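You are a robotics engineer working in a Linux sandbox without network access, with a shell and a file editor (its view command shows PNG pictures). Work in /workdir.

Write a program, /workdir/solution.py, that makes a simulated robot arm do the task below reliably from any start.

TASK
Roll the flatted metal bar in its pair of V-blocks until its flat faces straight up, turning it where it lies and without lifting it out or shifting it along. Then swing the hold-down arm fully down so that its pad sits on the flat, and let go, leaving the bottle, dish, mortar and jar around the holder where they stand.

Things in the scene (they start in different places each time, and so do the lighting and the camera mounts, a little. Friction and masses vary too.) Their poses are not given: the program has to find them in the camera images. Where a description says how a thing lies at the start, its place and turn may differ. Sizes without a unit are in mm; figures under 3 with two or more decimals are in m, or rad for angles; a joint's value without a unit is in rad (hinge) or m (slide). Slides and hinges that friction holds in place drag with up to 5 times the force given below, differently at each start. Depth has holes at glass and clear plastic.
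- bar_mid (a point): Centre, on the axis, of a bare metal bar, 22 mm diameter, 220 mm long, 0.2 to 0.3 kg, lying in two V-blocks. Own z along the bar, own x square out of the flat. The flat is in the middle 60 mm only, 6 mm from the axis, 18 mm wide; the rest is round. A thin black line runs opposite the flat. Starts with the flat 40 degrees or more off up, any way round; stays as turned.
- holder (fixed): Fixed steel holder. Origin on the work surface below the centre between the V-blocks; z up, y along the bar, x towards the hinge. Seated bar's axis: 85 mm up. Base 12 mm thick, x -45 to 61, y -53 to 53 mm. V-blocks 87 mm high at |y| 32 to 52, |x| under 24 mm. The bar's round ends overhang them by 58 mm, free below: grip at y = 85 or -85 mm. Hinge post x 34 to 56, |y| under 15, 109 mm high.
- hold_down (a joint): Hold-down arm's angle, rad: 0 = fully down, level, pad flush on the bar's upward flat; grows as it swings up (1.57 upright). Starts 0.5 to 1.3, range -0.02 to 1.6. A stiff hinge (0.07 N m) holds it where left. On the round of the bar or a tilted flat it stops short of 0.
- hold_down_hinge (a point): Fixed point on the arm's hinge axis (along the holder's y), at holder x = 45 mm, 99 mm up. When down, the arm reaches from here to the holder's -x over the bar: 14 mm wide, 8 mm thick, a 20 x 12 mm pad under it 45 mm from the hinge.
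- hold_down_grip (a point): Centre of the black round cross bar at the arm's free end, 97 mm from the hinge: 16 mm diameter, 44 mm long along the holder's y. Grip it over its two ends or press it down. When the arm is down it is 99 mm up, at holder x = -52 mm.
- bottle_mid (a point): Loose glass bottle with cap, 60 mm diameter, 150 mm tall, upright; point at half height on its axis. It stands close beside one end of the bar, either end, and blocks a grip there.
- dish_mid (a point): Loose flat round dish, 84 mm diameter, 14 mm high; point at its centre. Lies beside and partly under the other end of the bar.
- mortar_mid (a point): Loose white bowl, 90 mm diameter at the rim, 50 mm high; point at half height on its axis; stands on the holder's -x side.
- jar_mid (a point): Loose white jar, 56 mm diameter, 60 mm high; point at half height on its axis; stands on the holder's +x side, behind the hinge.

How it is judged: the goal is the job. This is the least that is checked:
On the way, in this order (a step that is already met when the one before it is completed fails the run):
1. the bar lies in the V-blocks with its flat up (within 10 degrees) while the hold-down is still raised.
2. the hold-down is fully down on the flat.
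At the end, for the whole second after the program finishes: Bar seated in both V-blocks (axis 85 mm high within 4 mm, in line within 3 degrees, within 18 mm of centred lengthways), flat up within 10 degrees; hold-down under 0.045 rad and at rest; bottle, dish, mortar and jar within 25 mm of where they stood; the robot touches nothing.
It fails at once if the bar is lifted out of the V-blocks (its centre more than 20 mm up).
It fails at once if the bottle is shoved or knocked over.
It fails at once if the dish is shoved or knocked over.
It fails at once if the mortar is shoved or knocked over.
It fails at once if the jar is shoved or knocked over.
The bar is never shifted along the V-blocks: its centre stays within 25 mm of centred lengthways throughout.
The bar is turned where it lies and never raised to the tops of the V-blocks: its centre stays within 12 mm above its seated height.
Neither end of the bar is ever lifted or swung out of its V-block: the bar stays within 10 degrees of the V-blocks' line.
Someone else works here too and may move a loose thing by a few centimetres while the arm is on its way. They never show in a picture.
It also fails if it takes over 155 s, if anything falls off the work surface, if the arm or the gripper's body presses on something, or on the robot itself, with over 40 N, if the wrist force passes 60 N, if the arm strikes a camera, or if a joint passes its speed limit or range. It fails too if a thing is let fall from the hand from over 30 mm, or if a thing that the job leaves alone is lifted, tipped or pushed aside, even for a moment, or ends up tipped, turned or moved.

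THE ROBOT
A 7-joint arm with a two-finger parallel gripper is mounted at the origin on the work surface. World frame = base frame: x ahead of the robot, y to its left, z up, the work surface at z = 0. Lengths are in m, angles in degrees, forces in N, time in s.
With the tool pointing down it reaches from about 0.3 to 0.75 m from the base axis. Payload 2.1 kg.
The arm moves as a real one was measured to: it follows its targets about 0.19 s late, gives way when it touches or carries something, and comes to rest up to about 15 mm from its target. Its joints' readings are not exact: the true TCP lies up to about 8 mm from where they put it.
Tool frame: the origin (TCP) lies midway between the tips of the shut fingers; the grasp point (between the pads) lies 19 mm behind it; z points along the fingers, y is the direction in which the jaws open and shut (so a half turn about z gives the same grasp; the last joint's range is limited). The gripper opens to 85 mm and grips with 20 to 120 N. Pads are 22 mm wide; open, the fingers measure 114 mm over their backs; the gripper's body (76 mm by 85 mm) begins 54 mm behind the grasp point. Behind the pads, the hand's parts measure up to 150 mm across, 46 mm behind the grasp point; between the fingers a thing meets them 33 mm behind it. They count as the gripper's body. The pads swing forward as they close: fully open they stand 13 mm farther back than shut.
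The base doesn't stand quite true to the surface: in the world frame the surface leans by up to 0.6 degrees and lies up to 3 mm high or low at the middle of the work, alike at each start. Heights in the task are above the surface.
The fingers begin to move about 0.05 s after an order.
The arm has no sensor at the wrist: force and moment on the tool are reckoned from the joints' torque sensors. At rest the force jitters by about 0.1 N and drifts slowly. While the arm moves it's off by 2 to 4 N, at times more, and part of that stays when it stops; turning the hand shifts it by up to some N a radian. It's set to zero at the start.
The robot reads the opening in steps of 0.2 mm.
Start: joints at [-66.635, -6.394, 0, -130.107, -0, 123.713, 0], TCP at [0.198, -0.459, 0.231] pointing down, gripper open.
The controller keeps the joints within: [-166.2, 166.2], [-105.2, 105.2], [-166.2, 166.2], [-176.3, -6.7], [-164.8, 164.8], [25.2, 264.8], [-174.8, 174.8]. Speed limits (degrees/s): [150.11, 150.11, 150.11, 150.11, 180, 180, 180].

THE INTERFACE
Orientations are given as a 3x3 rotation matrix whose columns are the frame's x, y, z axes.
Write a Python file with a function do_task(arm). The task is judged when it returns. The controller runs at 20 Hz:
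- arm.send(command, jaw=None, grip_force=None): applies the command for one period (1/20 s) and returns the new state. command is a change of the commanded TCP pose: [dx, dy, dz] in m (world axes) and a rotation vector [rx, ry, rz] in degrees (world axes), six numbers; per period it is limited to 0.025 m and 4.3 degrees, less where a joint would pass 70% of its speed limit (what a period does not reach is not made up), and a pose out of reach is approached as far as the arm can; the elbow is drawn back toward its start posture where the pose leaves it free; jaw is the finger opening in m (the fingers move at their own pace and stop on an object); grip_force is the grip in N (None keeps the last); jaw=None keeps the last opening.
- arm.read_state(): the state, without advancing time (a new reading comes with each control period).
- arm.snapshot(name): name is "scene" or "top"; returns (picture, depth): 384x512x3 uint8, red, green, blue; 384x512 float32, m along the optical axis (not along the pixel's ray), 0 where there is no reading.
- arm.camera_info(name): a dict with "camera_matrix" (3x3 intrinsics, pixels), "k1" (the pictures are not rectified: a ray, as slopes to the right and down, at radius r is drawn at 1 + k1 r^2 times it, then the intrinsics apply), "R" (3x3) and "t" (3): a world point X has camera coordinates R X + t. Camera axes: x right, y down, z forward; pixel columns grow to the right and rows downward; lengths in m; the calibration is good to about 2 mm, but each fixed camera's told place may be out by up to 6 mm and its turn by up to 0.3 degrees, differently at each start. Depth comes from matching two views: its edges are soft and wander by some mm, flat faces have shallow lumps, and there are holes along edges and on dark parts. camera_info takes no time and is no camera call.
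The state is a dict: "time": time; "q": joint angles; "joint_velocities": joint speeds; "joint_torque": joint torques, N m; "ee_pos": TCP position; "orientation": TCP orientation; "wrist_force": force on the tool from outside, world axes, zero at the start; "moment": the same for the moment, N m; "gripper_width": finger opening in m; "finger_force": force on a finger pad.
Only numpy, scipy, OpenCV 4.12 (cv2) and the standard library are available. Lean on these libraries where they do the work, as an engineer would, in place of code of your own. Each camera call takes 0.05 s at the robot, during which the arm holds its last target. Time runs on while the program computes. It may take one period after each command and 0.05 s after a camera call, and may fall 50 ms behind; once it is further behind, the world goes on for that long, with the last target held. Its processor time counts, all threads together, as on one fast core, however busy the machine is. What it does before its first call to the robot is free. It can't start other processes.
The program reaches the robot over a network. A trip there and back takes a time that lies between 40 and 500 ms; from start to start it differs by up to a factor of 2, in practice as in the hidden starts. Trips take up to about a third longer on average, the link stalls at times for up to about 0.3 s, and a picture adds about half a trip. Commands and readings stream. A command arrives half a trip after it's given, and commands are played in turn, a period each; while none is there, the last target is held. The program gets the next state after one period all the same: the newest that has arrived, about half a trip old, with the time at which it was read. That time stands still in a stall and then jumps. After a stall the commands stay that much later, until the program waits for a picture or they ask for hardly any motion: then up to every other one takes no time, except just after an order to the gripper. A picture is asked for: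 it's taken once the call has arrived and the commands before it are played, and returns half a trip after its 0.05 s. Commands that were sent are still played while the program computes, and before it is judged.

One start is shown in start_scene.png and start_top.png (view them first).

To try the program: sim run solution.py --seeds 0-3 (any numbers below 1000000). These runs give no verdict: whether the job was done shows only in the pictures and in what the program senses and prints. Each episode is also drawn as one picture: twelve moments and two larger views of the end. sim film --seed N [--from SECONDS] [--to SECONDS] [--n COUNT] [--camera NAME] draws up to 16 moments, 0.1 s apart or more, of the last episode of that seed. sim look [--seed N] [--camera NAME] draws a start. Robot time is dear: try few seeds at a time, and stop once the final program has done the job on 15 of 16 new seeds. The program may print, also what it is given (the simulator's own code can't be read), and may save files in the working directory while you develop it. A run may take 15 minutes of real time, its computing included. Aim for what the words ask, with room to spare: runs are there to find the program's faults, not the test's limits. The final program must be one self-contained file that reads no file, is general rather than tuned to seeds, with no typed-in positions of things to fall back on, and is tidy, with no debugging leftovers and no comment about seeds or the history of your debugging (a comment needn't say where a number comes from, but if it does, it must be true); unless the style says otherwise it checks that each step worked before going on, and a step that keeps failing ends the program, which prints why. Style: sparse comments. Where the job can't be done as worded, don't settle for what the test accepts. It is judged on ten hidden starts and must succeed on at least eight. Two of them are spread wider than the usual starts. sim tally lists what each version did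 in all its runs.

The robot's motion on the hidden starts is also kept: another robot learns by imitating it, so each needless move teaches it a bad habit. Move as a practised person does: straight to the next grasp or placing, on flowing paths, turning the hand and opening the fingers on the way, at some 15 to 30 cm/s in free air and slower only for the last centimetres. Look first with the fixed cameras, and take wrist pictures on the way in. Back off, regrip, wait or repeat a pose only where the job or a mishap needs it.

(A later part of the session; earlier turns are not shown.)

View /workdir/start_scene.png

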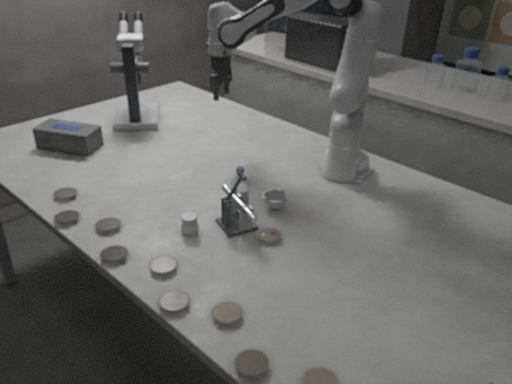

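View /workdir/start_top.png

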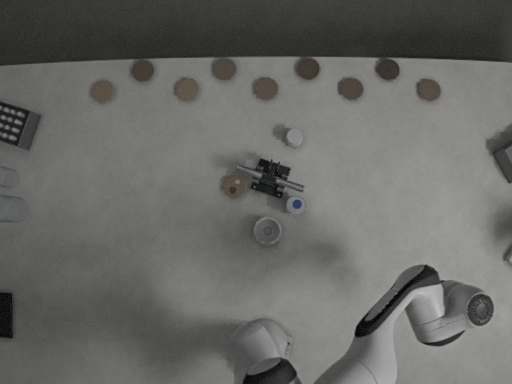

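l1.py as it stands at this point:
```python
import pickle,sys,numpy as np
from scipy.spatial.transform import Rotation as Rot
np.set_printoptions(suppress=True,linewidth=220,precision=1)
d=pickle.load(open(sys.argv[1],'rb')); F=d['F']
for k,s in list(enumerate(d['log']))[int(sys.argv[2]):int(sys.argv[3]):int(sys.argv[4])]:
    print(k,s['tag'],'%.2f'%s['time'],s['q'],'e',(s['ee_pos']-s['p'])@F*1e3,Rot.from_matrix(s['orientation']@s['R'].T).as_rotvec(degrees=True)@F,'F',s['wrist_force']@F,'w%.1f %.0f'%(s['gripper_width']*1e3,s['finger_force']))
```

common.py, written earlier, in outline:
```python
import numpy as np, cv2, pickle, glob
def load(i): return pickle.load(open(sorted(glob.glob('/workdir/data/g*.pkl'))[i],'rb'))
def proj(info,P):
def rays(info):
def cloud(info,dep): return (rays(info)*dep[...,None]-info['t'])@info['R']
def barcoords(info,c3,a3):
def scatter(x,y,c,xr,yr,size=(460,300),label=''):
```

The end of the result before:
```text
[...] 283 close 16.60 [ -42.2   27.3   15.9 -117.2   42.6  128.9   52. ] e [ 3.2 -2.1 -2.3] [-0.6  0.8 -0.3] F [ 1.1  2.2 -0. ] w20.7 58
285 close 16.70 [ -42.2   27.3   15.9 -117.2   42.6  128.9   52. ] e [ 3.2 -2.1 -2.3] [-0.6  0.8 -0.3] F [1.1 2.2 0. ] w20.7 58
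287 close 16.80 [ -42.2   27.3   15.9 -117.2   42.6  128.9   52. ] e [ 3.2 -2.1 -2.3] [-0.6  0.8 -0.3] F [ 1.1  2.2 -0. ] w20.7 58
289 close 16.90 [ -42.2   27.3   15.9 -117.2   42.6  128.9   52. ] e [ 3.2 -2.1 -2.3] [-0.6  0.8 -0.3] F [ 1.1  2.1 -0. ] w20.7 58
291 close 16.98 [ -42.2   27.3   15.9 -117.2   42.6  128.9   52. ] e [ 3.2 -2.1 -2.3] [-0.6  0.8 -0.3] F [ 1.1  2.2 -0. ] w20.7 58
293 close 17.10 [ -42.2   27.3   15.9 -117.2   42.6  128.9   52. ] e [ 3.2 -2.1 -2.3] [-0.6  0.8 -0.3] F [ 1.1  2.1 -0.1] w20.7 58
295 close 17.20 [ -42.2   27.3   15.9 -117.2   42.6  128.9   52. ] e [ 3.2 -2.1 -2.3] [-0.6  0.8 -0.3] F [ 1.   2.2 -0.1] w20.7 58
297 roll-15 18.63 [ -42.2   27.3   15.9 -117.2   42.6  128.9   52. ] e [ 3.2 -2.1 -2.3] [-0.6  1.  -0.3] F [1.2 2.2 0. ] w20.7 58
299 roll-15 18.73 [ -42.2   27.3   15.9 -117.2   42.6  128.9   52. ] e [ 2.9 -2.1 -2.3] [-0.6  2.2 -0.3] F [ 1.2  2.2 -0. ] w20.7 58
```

```bash
cd /workdir; python3 l1.py data/e1_583.pkl 295 1000 7 | cut -c1-200; cat > v5.py <<'E'
from common import *; import sys
d=pickle.load(open(sys.argv[1],'rb')); F=d['F']; c3=d['o']+[0,0,.085]; a3=F[:,1]; T=[]
for k in range(0,len(d['pics']),2):
    row=[]
    for p in d['pics'][k:k+2]:
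        inf=d[p['cam']+'_info']; im=p['im'].astype(np.float32)[...,::-1]
        e=-inf['R'].T@inf['t']-c3; e-=a3*(e@a3); e/=np.linalg.norm(e); w=np.cross(a3,e)
        X=c3+np.arange(.125,-.125,-.0003)[None,:,None]*a3+np.arange(.016,-.016,-.0003)[:,None,None]*w
        uv=proj(inf,X).astype(np.float32); o=cv2.remap(im,uv[...,0],uv[...,1],cv2.INTER_CUBIC)
        row.append(np.clip(o*((160 if p['cam']=='top' else 110)/np.median(im)),0,255).astype(np.uint8))
    r=np.hstack(row); cv2.putText(r,p['tag'],(2,14),0,.5,(0,255,255)); T.append(r)
cv2.imwrite('z.png',np.vstack(T))
E
python3 v5.py data/e1_583.pkl
```

View /workdir/z.png

View /workdir/pics/film_14_4.png

```text
295 close 17.20 [ -42.2   27.3   15.9 -117.2   42.6  128.9   52. ] e [ 3.2 -2.1 -2.3] [-0.6  0.8 -0.3] F [ 1.   2.2 -0.1] w20.7 58
302 roll-15 18.87 [ -42.2   27.3   15.9 -117.2   42.6  128.9   52. ] e [ 2.  -2.1 -2.3] [-0.6  5.6 -0.3] F [1.2 2.1 0. ] w20.7 58
309 roll-15 19.23 [ -42.3   27.3   16.  -117.3   42.8  129.3   51.4] e [ 0.6 -2.2 -3.1] [-0.6 13.9 -0.2] F [-0.2  2.3 -0.3] w20.7 58
316 roll-15 19.58 [ -44.    26.3   18.2 -120.7   49.4  134.5   41.5] e [ 4.9 -0.2 -5.6] [0.3 8.4 0.2] F [-1.5  3.   0.4] w20.7 58
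323 roll-15 19.91 [ -45.7   24.6   20.4 -124.4   57.1  139.3   31.3] e [ 6.4  0.1 -4.6] [ 0.4  1.8 -0.1] F [-0.6  3.3 -0.7] w20.7 58
330 roll-30 21.57 [ -45.7   24.3   20.5 -124.9   58.2  139.8   29.9] e [ 5.2 -0.1 -4.5] [ 0.2  5.6 -0.1] F [ 0.   3.5 -1.8] w20.7 58
337 roll-30 21.93 [ -45.7   24.2   20.5 -125.1   59.   140.    28.7] e [ 3.4 -0.2 -5.4] [ 0.3 13.9 -0.1] F [-0.4  3.4 -1.5] w20.7 58
344 roll-30 22.27 [ -46.5   23.5   21.7 -127.5   69.   143.    16.1] e [ 5.7  0.1 -5.5] [ 0.5  8.4 -0.2] F [ 0.2  3.6 -1.5] w20.7 59
351 roll-30 22.62 [ -47.5   22.9   22.8 -129.6   79.6  144.2    2.4] e [ 7.   0.2 -4.1] [ 0.7  1.5 -0.3] F [ 0.9  3.  -2.9] w20.7 58
358 roll-45 24.27 [ -47.    22.6   22.2 -129.8   80.8  144.3    0.8] e [ 6.2 -0.6 -4.4] [ 0.5  5.4 -0.2] F [ 1.1  3.2 -2.5] w20.7 58
365 roll-45 24.62 [ -46.9   22.6   22.1 -129.9   81.7  144.3   -0.2] e [ 4.6 -0.7 -5.7] [ 0.4 13.7 -0.2] F [ 0.9  3.4 -2.5] w20.7 58
372 roll-45 24.98 [ -46.9   22.4   21.8 -131.4   92.9  143.8  -14.7] e [ 6.8 -1.2 -5.5] [ 0.1  8.  -0.6] F [-0.   2.7 -2. ] w20.7 59
379 roll-45 25.32 [ -46.8   22.4   20.7 -132.8  101.4  141.   -27. ] e [ 7.7 -2.  -3.6] [ 0.1  1.5 -0.6] F [ 1.5  3.1 -3.7] w20.7 58
386 roll-60 26.98 [ -44.5   22.1   18.1 -132.9  102.3  140.   -28. ] e [ 7.4 -2.9 -4.5] [-0.1  5.5 -0.4] F [ 1.6  3.5 -2.9] w20.7 59
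393 roll-60 27.33 [ -44.3   22.1   17.8 -133.   103.   139.6  -29.1] e [ 6.2 -2.9 -6.2] [-0.1 13.8 -0.4] F [ 1.5  3.4 -2.4] w20.7 59
400 roll-60 27.68 [ -44.1   22.1   16.3 -134.9  109.9  135.2  -40.1] e [ 5.5 -2.7 -2.9] [-0.1  8.6 -0.4] F [ 3.1  2.8 -4.5] w20.7 58
407 roll-60 28.02 [ -44.1   22.8   14.7 -136.5  115.2  129.7  -50.3] e [ 5.2 -2.5  0.6] [-0.2  1.7 -0.2] F [ 3.2  2.  -4.5] w20.7 59
414 roll-45 29.68 [ -43.9   22.8   14.3 -136.7  115.5  128.9  -51.3] e [ 5.8 -2.6  2.1] [-0.3 -3.9 -0. ] F [ 3.2  1.8 -5.5] w20.7 58
421 roll-45 30.03 [ -43.8   22.8   14.3 -136.7  115.5  128.9  -51.3] e [ 7.2 -2.6  3.7] [ -0.3 -12.8  -0. ] F [ 3.8  1.5 -4.3] w20.7 59
428 roll-45 30.39 [ -42.6   22.2   14.1 -135.7  112.3  132.4  -43. ] e [ 6.9 -3.   1. ] [ 0.6 -8.5 -0.8] F [ 3.7  3.3 -5.1] w20.7 59
435 roll-45 30.74 [ -40.6   21.2   13.6 -134.2  106.   136.8  -32. ] e [ 5.9 -2.6 -0.6] [ 0.2 -1.8 -0.5] F [ 2.3  3.8 -4.6] w20.7 59
442 roll-30 32.39 [ -39.5   21.    12.6 -134.2  105.7  137.   -30.8] e [ 6.6 -2.7 -0.2] [ 0.2 -5.8 -0.8] F [ 1.7  3.4 -4. ] w20.7 59
449 roll-30 32.73 [ -39.3   21.    12.4 -134.1  105.1  137.   -29.8] e [ 8.2 -2.7  1. ] [  0.3 -14.1  -0.8] F [ 2.9  3.7 -4.2] w20.7 59
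456 roll-30 33.09 [ -37.9   20.8   11.8 -132.3   95.9  139.4  -16.7] e [ 7.  -2.7 -0.4] [ 0.5 -8.3 -0.4] F [ 2.2  0.9 -3.3] w20.7 59
463 roll-30 33.44 [ -36.5   20.7   11.  -130.8   86.8  140.5   -4. ] e [ 5.1 -2.1 -1.2] [ 0.4 -1.6 -0.3] F [ 3.   2.  -3.3] w20.7 59
470 roll-15 35.08 [ -36.5   20.7   10.9 -130.7   86.3  140.5   -2.8] e [ 5.8 -2.2 -0.8] [ 0.5 -5.7 -0.6] F [ 3.5  2.  -3.4] w20.7 59
477 roll-15 35.43 [ -36.5   20.7   10.9 -130.6   85.4  140.5   -1.7] e [ 7.6 -2.2 -0. ] [  0.4 -13.9  -0.6] F [ 3.7  2.1 -3.7] w20.7 59
484 roll-15 35.78 [ -35.3   20.7   10.1 -128.9   74.9  140.4   12. ] e [ 5.3 -3.2  0.2] [-0.4 -8.3 -0.5] F [ 1.7  2.7 -3. ] w20.7 59
491 roll-15 36.13 [ -34.4   21.     9.  -127.1   66.   138.5   23.7] e [ 1.8 -3.1  1.3] [-0.8 -1.9 -0.6] F [ 2.1  3.5 -2.8] w20.7 59
498 roll0 37.96 [ -34.4   21.1    9.  -126.9   65.3  138.3   24.9] e [ 2.9 -3.1  1.1] [-0.8 -5.9 -0.8] F [ 2.4  3.8 -2.4] w20.7 59
505 roll0 38.30 [ -34.4   21.1    9.  -126.7   64.7  138.2   25.6] e [ 5.  -3.1  1.3] [ -0.9 -14.3  -0.7] F [ 2.7  2.7 -2.3] w20.7 59
512 roll0 38.65 [ -34.5   22.4    8.6 -123.8   56.6  134.4   36.1] e [ 2.5 -1.4  1.8] [-0.8 -9.2 -0.5] F [ 3.1  1.8 -2.3] w20.7 59
519 roll0 39.00 [ -34.5   24.7    8.  -119.6   49.6  129.2   45.8] e [ 0.9 -1.1  0.7] [-0.5 -2.2 -0.6] F [ 0.6  1.7 -2.8] w20.7 59
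526 roll15 40.71 [ -35.1   25.4    8.6 -118.8   48.5  128.8   47.4] e [ 3.1 -1.  -0.8] [-0.6 -5.9 -0.7] F [ 1.1  3.5 -1.1] w20.7 59
533 roll15 41.06 [ -35.2   25.5    8.7 -118.6   47.9  128.5   48.2] e [ 5.1 -1.1 -1.1] [ -0.7 -14.3  -0.7] F [ 1.4  3.2 -1.7] w20.7 59
540 roll15 41.40 [ -35.6   27.7    8.7 -114.3   42.4  122.8   56.5] e [1.4 0.4 0.7] [-0.6 -8.9 -0.6] F [ 2.3  1.4 -2.3] w20.7 59
547 roll15 41.75 [ -35.7   31.2    8.5 -108.8   38.2  116.6   63.6] e [ 0.6  1.2 -0.6] [-0.4 -2.2 -0.6] F [ 2.6  1.4 -0.3] w20.7 59
554 roll30 43.42 [ -36.7   32.1    9.5 -107.7   37.1  115.9   65. ] e [ 3.1  0.1 -2.5] [-0.4 -6.  -0.7] F [2.2 2.2 0.4] w20.7 59
561 roll30 43.76 [ -36.8   32.3    9.6 -107.4   36.8  115.6   65.6] e [ 4.8  0.1 -3.2] [ -0.6 -14.3  -0.7] F [ 2.3  1.8 -0.1] w20.7 59
568 roll30 44.11 [ -36.9   35.1    9.6 -102.5   33.7  109.3   71.8] e [ 0.9  0.6 -0.6] [-0.6 -9.3 -0.7] F [ 3.9  2.5 -1.9] w20.7 59
575 roll30 44.47 [-37.   39.9   9.6 -95.4  31.2 102.   78.2] e [ 0.2  0.9 -1.4] [-0.4 -2.2 -0.8] F [1.3 3.3 0.3] w20.7 59
582 roll45 46.12 [-38.1  41.1  11.  -93.9  30.  101.1  79.4] e [ 2.1  0.9 -2.9] [-0.2 -5.9 -0.6] F [0.9 3.  1.4] w20.7 59
589 roll45 46.48 [-38.1  41.3  11.  -93.6  29.8 100.7  80. ] e [ 3.4  0.9 -4. ] [ -0.4 -14.3  -0.6] F [1.1 2.5 0.5] w20.7 59
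596 roll45 46.81 [-38.1  45.1  11.2 -87.7  28.3  94.   85.7] e [-0.2  1.1 -1.2] [-0.6 -9.1 -0.9] F [3.5 3.4 0.4] w20.7 59
603 roll45 47.15 [-38.1  50.9  11.5 -79.4  27.2  86.4  91.4] e [-0.4  1.3 -1.6] [-0.2 -2.1 -0.9] F [3.3 0.2 1.9] w20.7 59
610 roll30 48.83 [-38.8  52.4  12.7 -77.4  26.2  85.   92.6] e [-0.7  1.5 -1.2] [-0.   3.7 -0.5] F [1.6 0.2 1.7] w20.7 59
617 roll30 49.18 [-38.9  52.4  12.8 -77.4  26.1  85.   92.6] e [-2.5  1.5  0.2] [ 0.  12.5 -0.5] F [1.3 0.6 0.4] w20.7 59
624 roll30 49.52 [-40.   50.4  14.1 -81.   25.8  89.3  88.8] e [ 0.7  1.6 -2.7] [0.8 9.4 0.1] F [-1.6  2.4  4.4] w20.7 59
631 roll30 49.88 [-41.1  45.1  15.2 -88.9  25.8  97.4  83.6] e [ 2.5  0.6 -3.6] [-0.1  2.3  0.5] F [-0.1  3.1  2.9] w20.7 59
638 roll15 51.52 [-41.4  43.9  15.4 -90.5  25.8  98.9  83. ] e [ 0.9  0.  -2.8] [-0.5  5.9  0.3] F [1.1 3.1 2.3] w20.7 59
645 roll15 51.86 [-41.4  43.8  15.5 -90.9  25.8  99.4  82.5] e [-0.7 -0.1 -2.5] [-0.5 14.3  0.4] F [0.6 2.8 3.2] w20.7 59
652 roll15 52.23 [-42.6  40.1  16.4 -96.9  27.5 106.3  76.5] e [ 2.3 -0.1 -4.2] [-0.   8.8  0.8] F [-2.1  3.2  2.8] w20.7 59
659 roll15 52.57 [ -43.6   35.9   17.4 -103.7   30.1  113.8   70.6] e [ 3.8 -0.2 -4.2] [-0.2  2.   0.5] F [0.1 2.7 0.4] w20.7 59
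666 roll0 54.22 [ -43.6   35.1   17.4 -104.9   30.6  115.    69.8] e [ 2.3 -0.4 -3.4] [-0.5  5.8  0.3] F [1.1 2.  1.3] w20.7 59
673 roll0 54.58 [ -43.7   34.8   17.4 -105.3   30.9  115.5   69.1] e [ 0.6 -0.5 -3.5] [-0.4 14.   0.3] F [0.4 2.3 1.9] w20.7 59
680 roll0 54.92 [ -44.6   32.3   18.3 -110.1   34.5  121.6   62.2] e [ 3.5 -0.1 -4.9] [0.  9.  0.6] F [-3.1  1.9  2. ] w20.7 59
687 roll0 55.27 [ -46.    29.1   19.9 -115.8   39.6  128.6   54.1] e [ 5.2  0.1 -4.5] [0.  1.8 0.2] F [ 0.2  3.8 -0.1] w20.7 59
694 push 56.91 [ -46.    28.6   20.  -116.6   40.4  129.5   53.2] e [ 1.9 -0.2 -3.9] [-0.1  1.   0.1] F [ 0.3  2.9 -1.2] w20.7 59
701 push 57.26 [ -46.    28.6   20.  -116.6   40.4  129.5   53.2] e [ 1.9 -0.2 -3.9] [-0.1  1.   0. ] F [ 0.2  3.  -1.1] w20.7 59
708 push 57.62 [ -46.    28.6   20.  -116.6   40.4  129.5   53.2] e [ 1.9 -0.2 -3.9] [-0.1  1.   0. ] F [ 0.1  2.9 -1.2] w20.7 59
715 push 57.96 [ -46.    28.6   20.  -116.6   40.4  129.5   53.1] e [ 2.  -0.2 -3.9] [-0.1  1.   0. ] F [-0.4  3.2 -1.4] w20.7 59
722 push 58.31 [ -45.9   28.6   19.9 -116.6   40.5  129.5   53. ] e [ 5.1 -0.3 -3.9] [-0.1  0.9  0. ] F [-0.6  3.  -1.3] w20.7 59
729 push 58.66 [ -45.9   28.5   19.8 -116.7   40.9  129.5   52.7] e [ 5.  -0.3 -4.1] [ 0.1  0.9 -0.1] F [ 0.2  3.3 -1.1] w20.7 59
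736 push 59.01 [ -45.7   28.5   19.6 -116.8   41.   129.5   52.6] e [ 5.  -0.3 -4.1] [ 0.1  0.8 -0.1] F [-0.   3.3 -0.5] w20.7 59
743 push 59.37 [ -45.5   28.4   19.4 -116.8   41.2  129.5   52.6] e [ 8.  -0.3 -4.1] [ 0.   0.8 -0.1] F [-0.1  3.4 -0.3] w20.7 59
750 push 59.71 [ -45.3   28.4   19.2 -116.8   41.3  129.5   52.5] e [ 8.  -0.4 -4.1] [ 0.   0.8 -0.1] F [-0.1  3.5 -0.3] w20.7 59
757 push 60.07 [ -45.2   28.2   19.  -117.    41.6  129.5   52.3] e [ 7.3 -0.6 -3.6] [ 0.1  0.7 -0.3] F [ 1.3  3.9 -0.9] w20.7 59
764 push 60.42 [ -45.    28.1   18.9 -117.1   41.7  129.5   52.3] e [ 7.2 -0.7 -3.5] [ 0.1  0.7 -0.4] F [ 1.3  3.7 -0.7] w20.7 59
771 push 60.77 [ -44.9   28.    18.7 -117.1   41.8  129.5   52.3] e [ 4.2 -0.7 -3.5] [ 0.1  0.7 -0.4] F [ 1.1  3.8 -0.5] w20.7 59
778 push 61.12 [ -44.8   28.    18.6 -117.1   41.9  129.5   52.2] e [ 4.2 -0.8 -3.5] [ 0.   0.7 -0.4] F [ 0.9  3.6 -0.6] w20.7 59
785 push 61.45 [ -44.6   28.    18.5 -117.1   41.9  129.5   52.2] e [ 4.2 -0.8 -3.6] [-0.   0.7 -0.3] F [ 1.   3.6 -0.4] w20.7 59
792 push 61.80 [ -44.5   28.    18.4 -117.1   41.9  129.5   52.2] e [ 4.2 -0.8 -3.6] [-0.1  0.7 -0.3] F [ 0.9  3.4 -0.3] w20.7 59
799 push 62.16 [ -44.5   27.9   18.3 -117.1   41.9  129.5   52.2] e [ 4.3 -0.8 -0.6] [-0.1  0.7 -0.3] F [ 0.6  3.6 -0.1] w20.7 59
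806 push 62.49 [ -44.4   27.9   18.3 -117.1   41.9  129.5   52.2] e [ 4.3 -0.8 -0.6] [-0.1  0.7 -0.3] F [0.4 3.4 0. ] w20.7 59
813 push 62.87 [ -44.3   27.9   18.2 -117.1   42.   129.5   52.1] e [ 4.3 -0.8 -0.7] [-0.1  0.7 -0.4] F [0.2 3.1 0.8] w20.7 59
820 push 63.19 [ -44.3   27.9   18.1 -117.1   42.   129.5   52.1] e [ 4.3 -0.8 -0.7] [-0.1  0.7 -0.4] F [0.1 3.  0.9] w20.7 59
827 push 63.56 [ -44.3   27.9   18.1 -117.1   42.1  129.5   52.1] e [ 4.4 -0.9  2.2] [-0.1  0.7 -0.4] F [0.3 3.  1.2] w20.7 59
834 push 63.92 [ -44.3   27.9   18.1 -117.1   42.1  129.5   52.1] e [ 4.4 -0.9  2.2] [-0.1  0.6 -0.4] F [0.4 3.1 1.3] w20.7 59
841 push 64.25 [ -44.2   27.9   18.  -117.1   42.2  129.5   52. ] e [ 4.4 -0.9  2.1] [-0.1  0.6 -0.3] F [0.5 2.8 1.4] w20.7 59
848 push 64.61 [ -44.2   27.9   18.  -117.1   42.2  129.5   52. ] e [ 4.4 -0.9  2.1] [-0.1  0.6 -0.3] F [0.6 2.8 1.4] w20.7 59
855 push 64.97 [ -44.2   27.9   18.  -117.1   42.2  129.5   52. ] e [ 4.4 -0.9 -3.9] [-0.1  0.6 -0.3] F [0.5 2.8 1.3] w20.7 59
862 push 65.30 [ -44.2   27.9   18.  -117.1   42.2  129.5   52. ] e [ 4.5 -0.9 -3.8] [-0.1  0.6 -0.3] F [0.1 2.8 0.5] w20.7 59
869 push 65.67 [ -44.2   27.9   18.  -117.1   42.2  129.5   52. ] e [ 4.5 -0.9 -3.8] [-0.1  0.6 -0.3] F [0.1 2.8 0.3] w20.7 59
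876 push 66.01 [ -44.2   27.9   18.  -117.1   42.2  129.5   52. ] e [ 4.5 -0.9 -3.8] [-0.1  0.6 -0.3] F [0.1 2.8 0.4] w20.7 59
883 release 66.36 [ -44.2   27.9   18.  -117.1   42.2  129.5   52. ] e [ 4.5 -0.9 -3.8] [-0.1  0.6 -0.3] F [0.2 2.8 0.6] w20.7 59
890 release 66.71 [ -44.1   27.9   17.9 -117.2   42.2  129.5   52. ] e [ 3.7 -1.1 -4.5] [-0.1  0.7 -0.3] F [-0.8  2.3  0.6] w45.1 0
897 release 67.07 [ -44.1   27.9   17.8 -117.2   42.2  129.5   52. ] e [ 3.2 -1.3 -4.9] [-0.1  0.7 -0.4] F [-0.4  2.3  0.7] w60.0 0
904 release 67.41 [ -44.1   27.9   17.8 -117.3   42.2  129.5   52. ] e [ 3.2 -1.3 -5. ] [-0.2  0.7 -0.3] F [-0.2  2.2  0.6] w60.0 0
```

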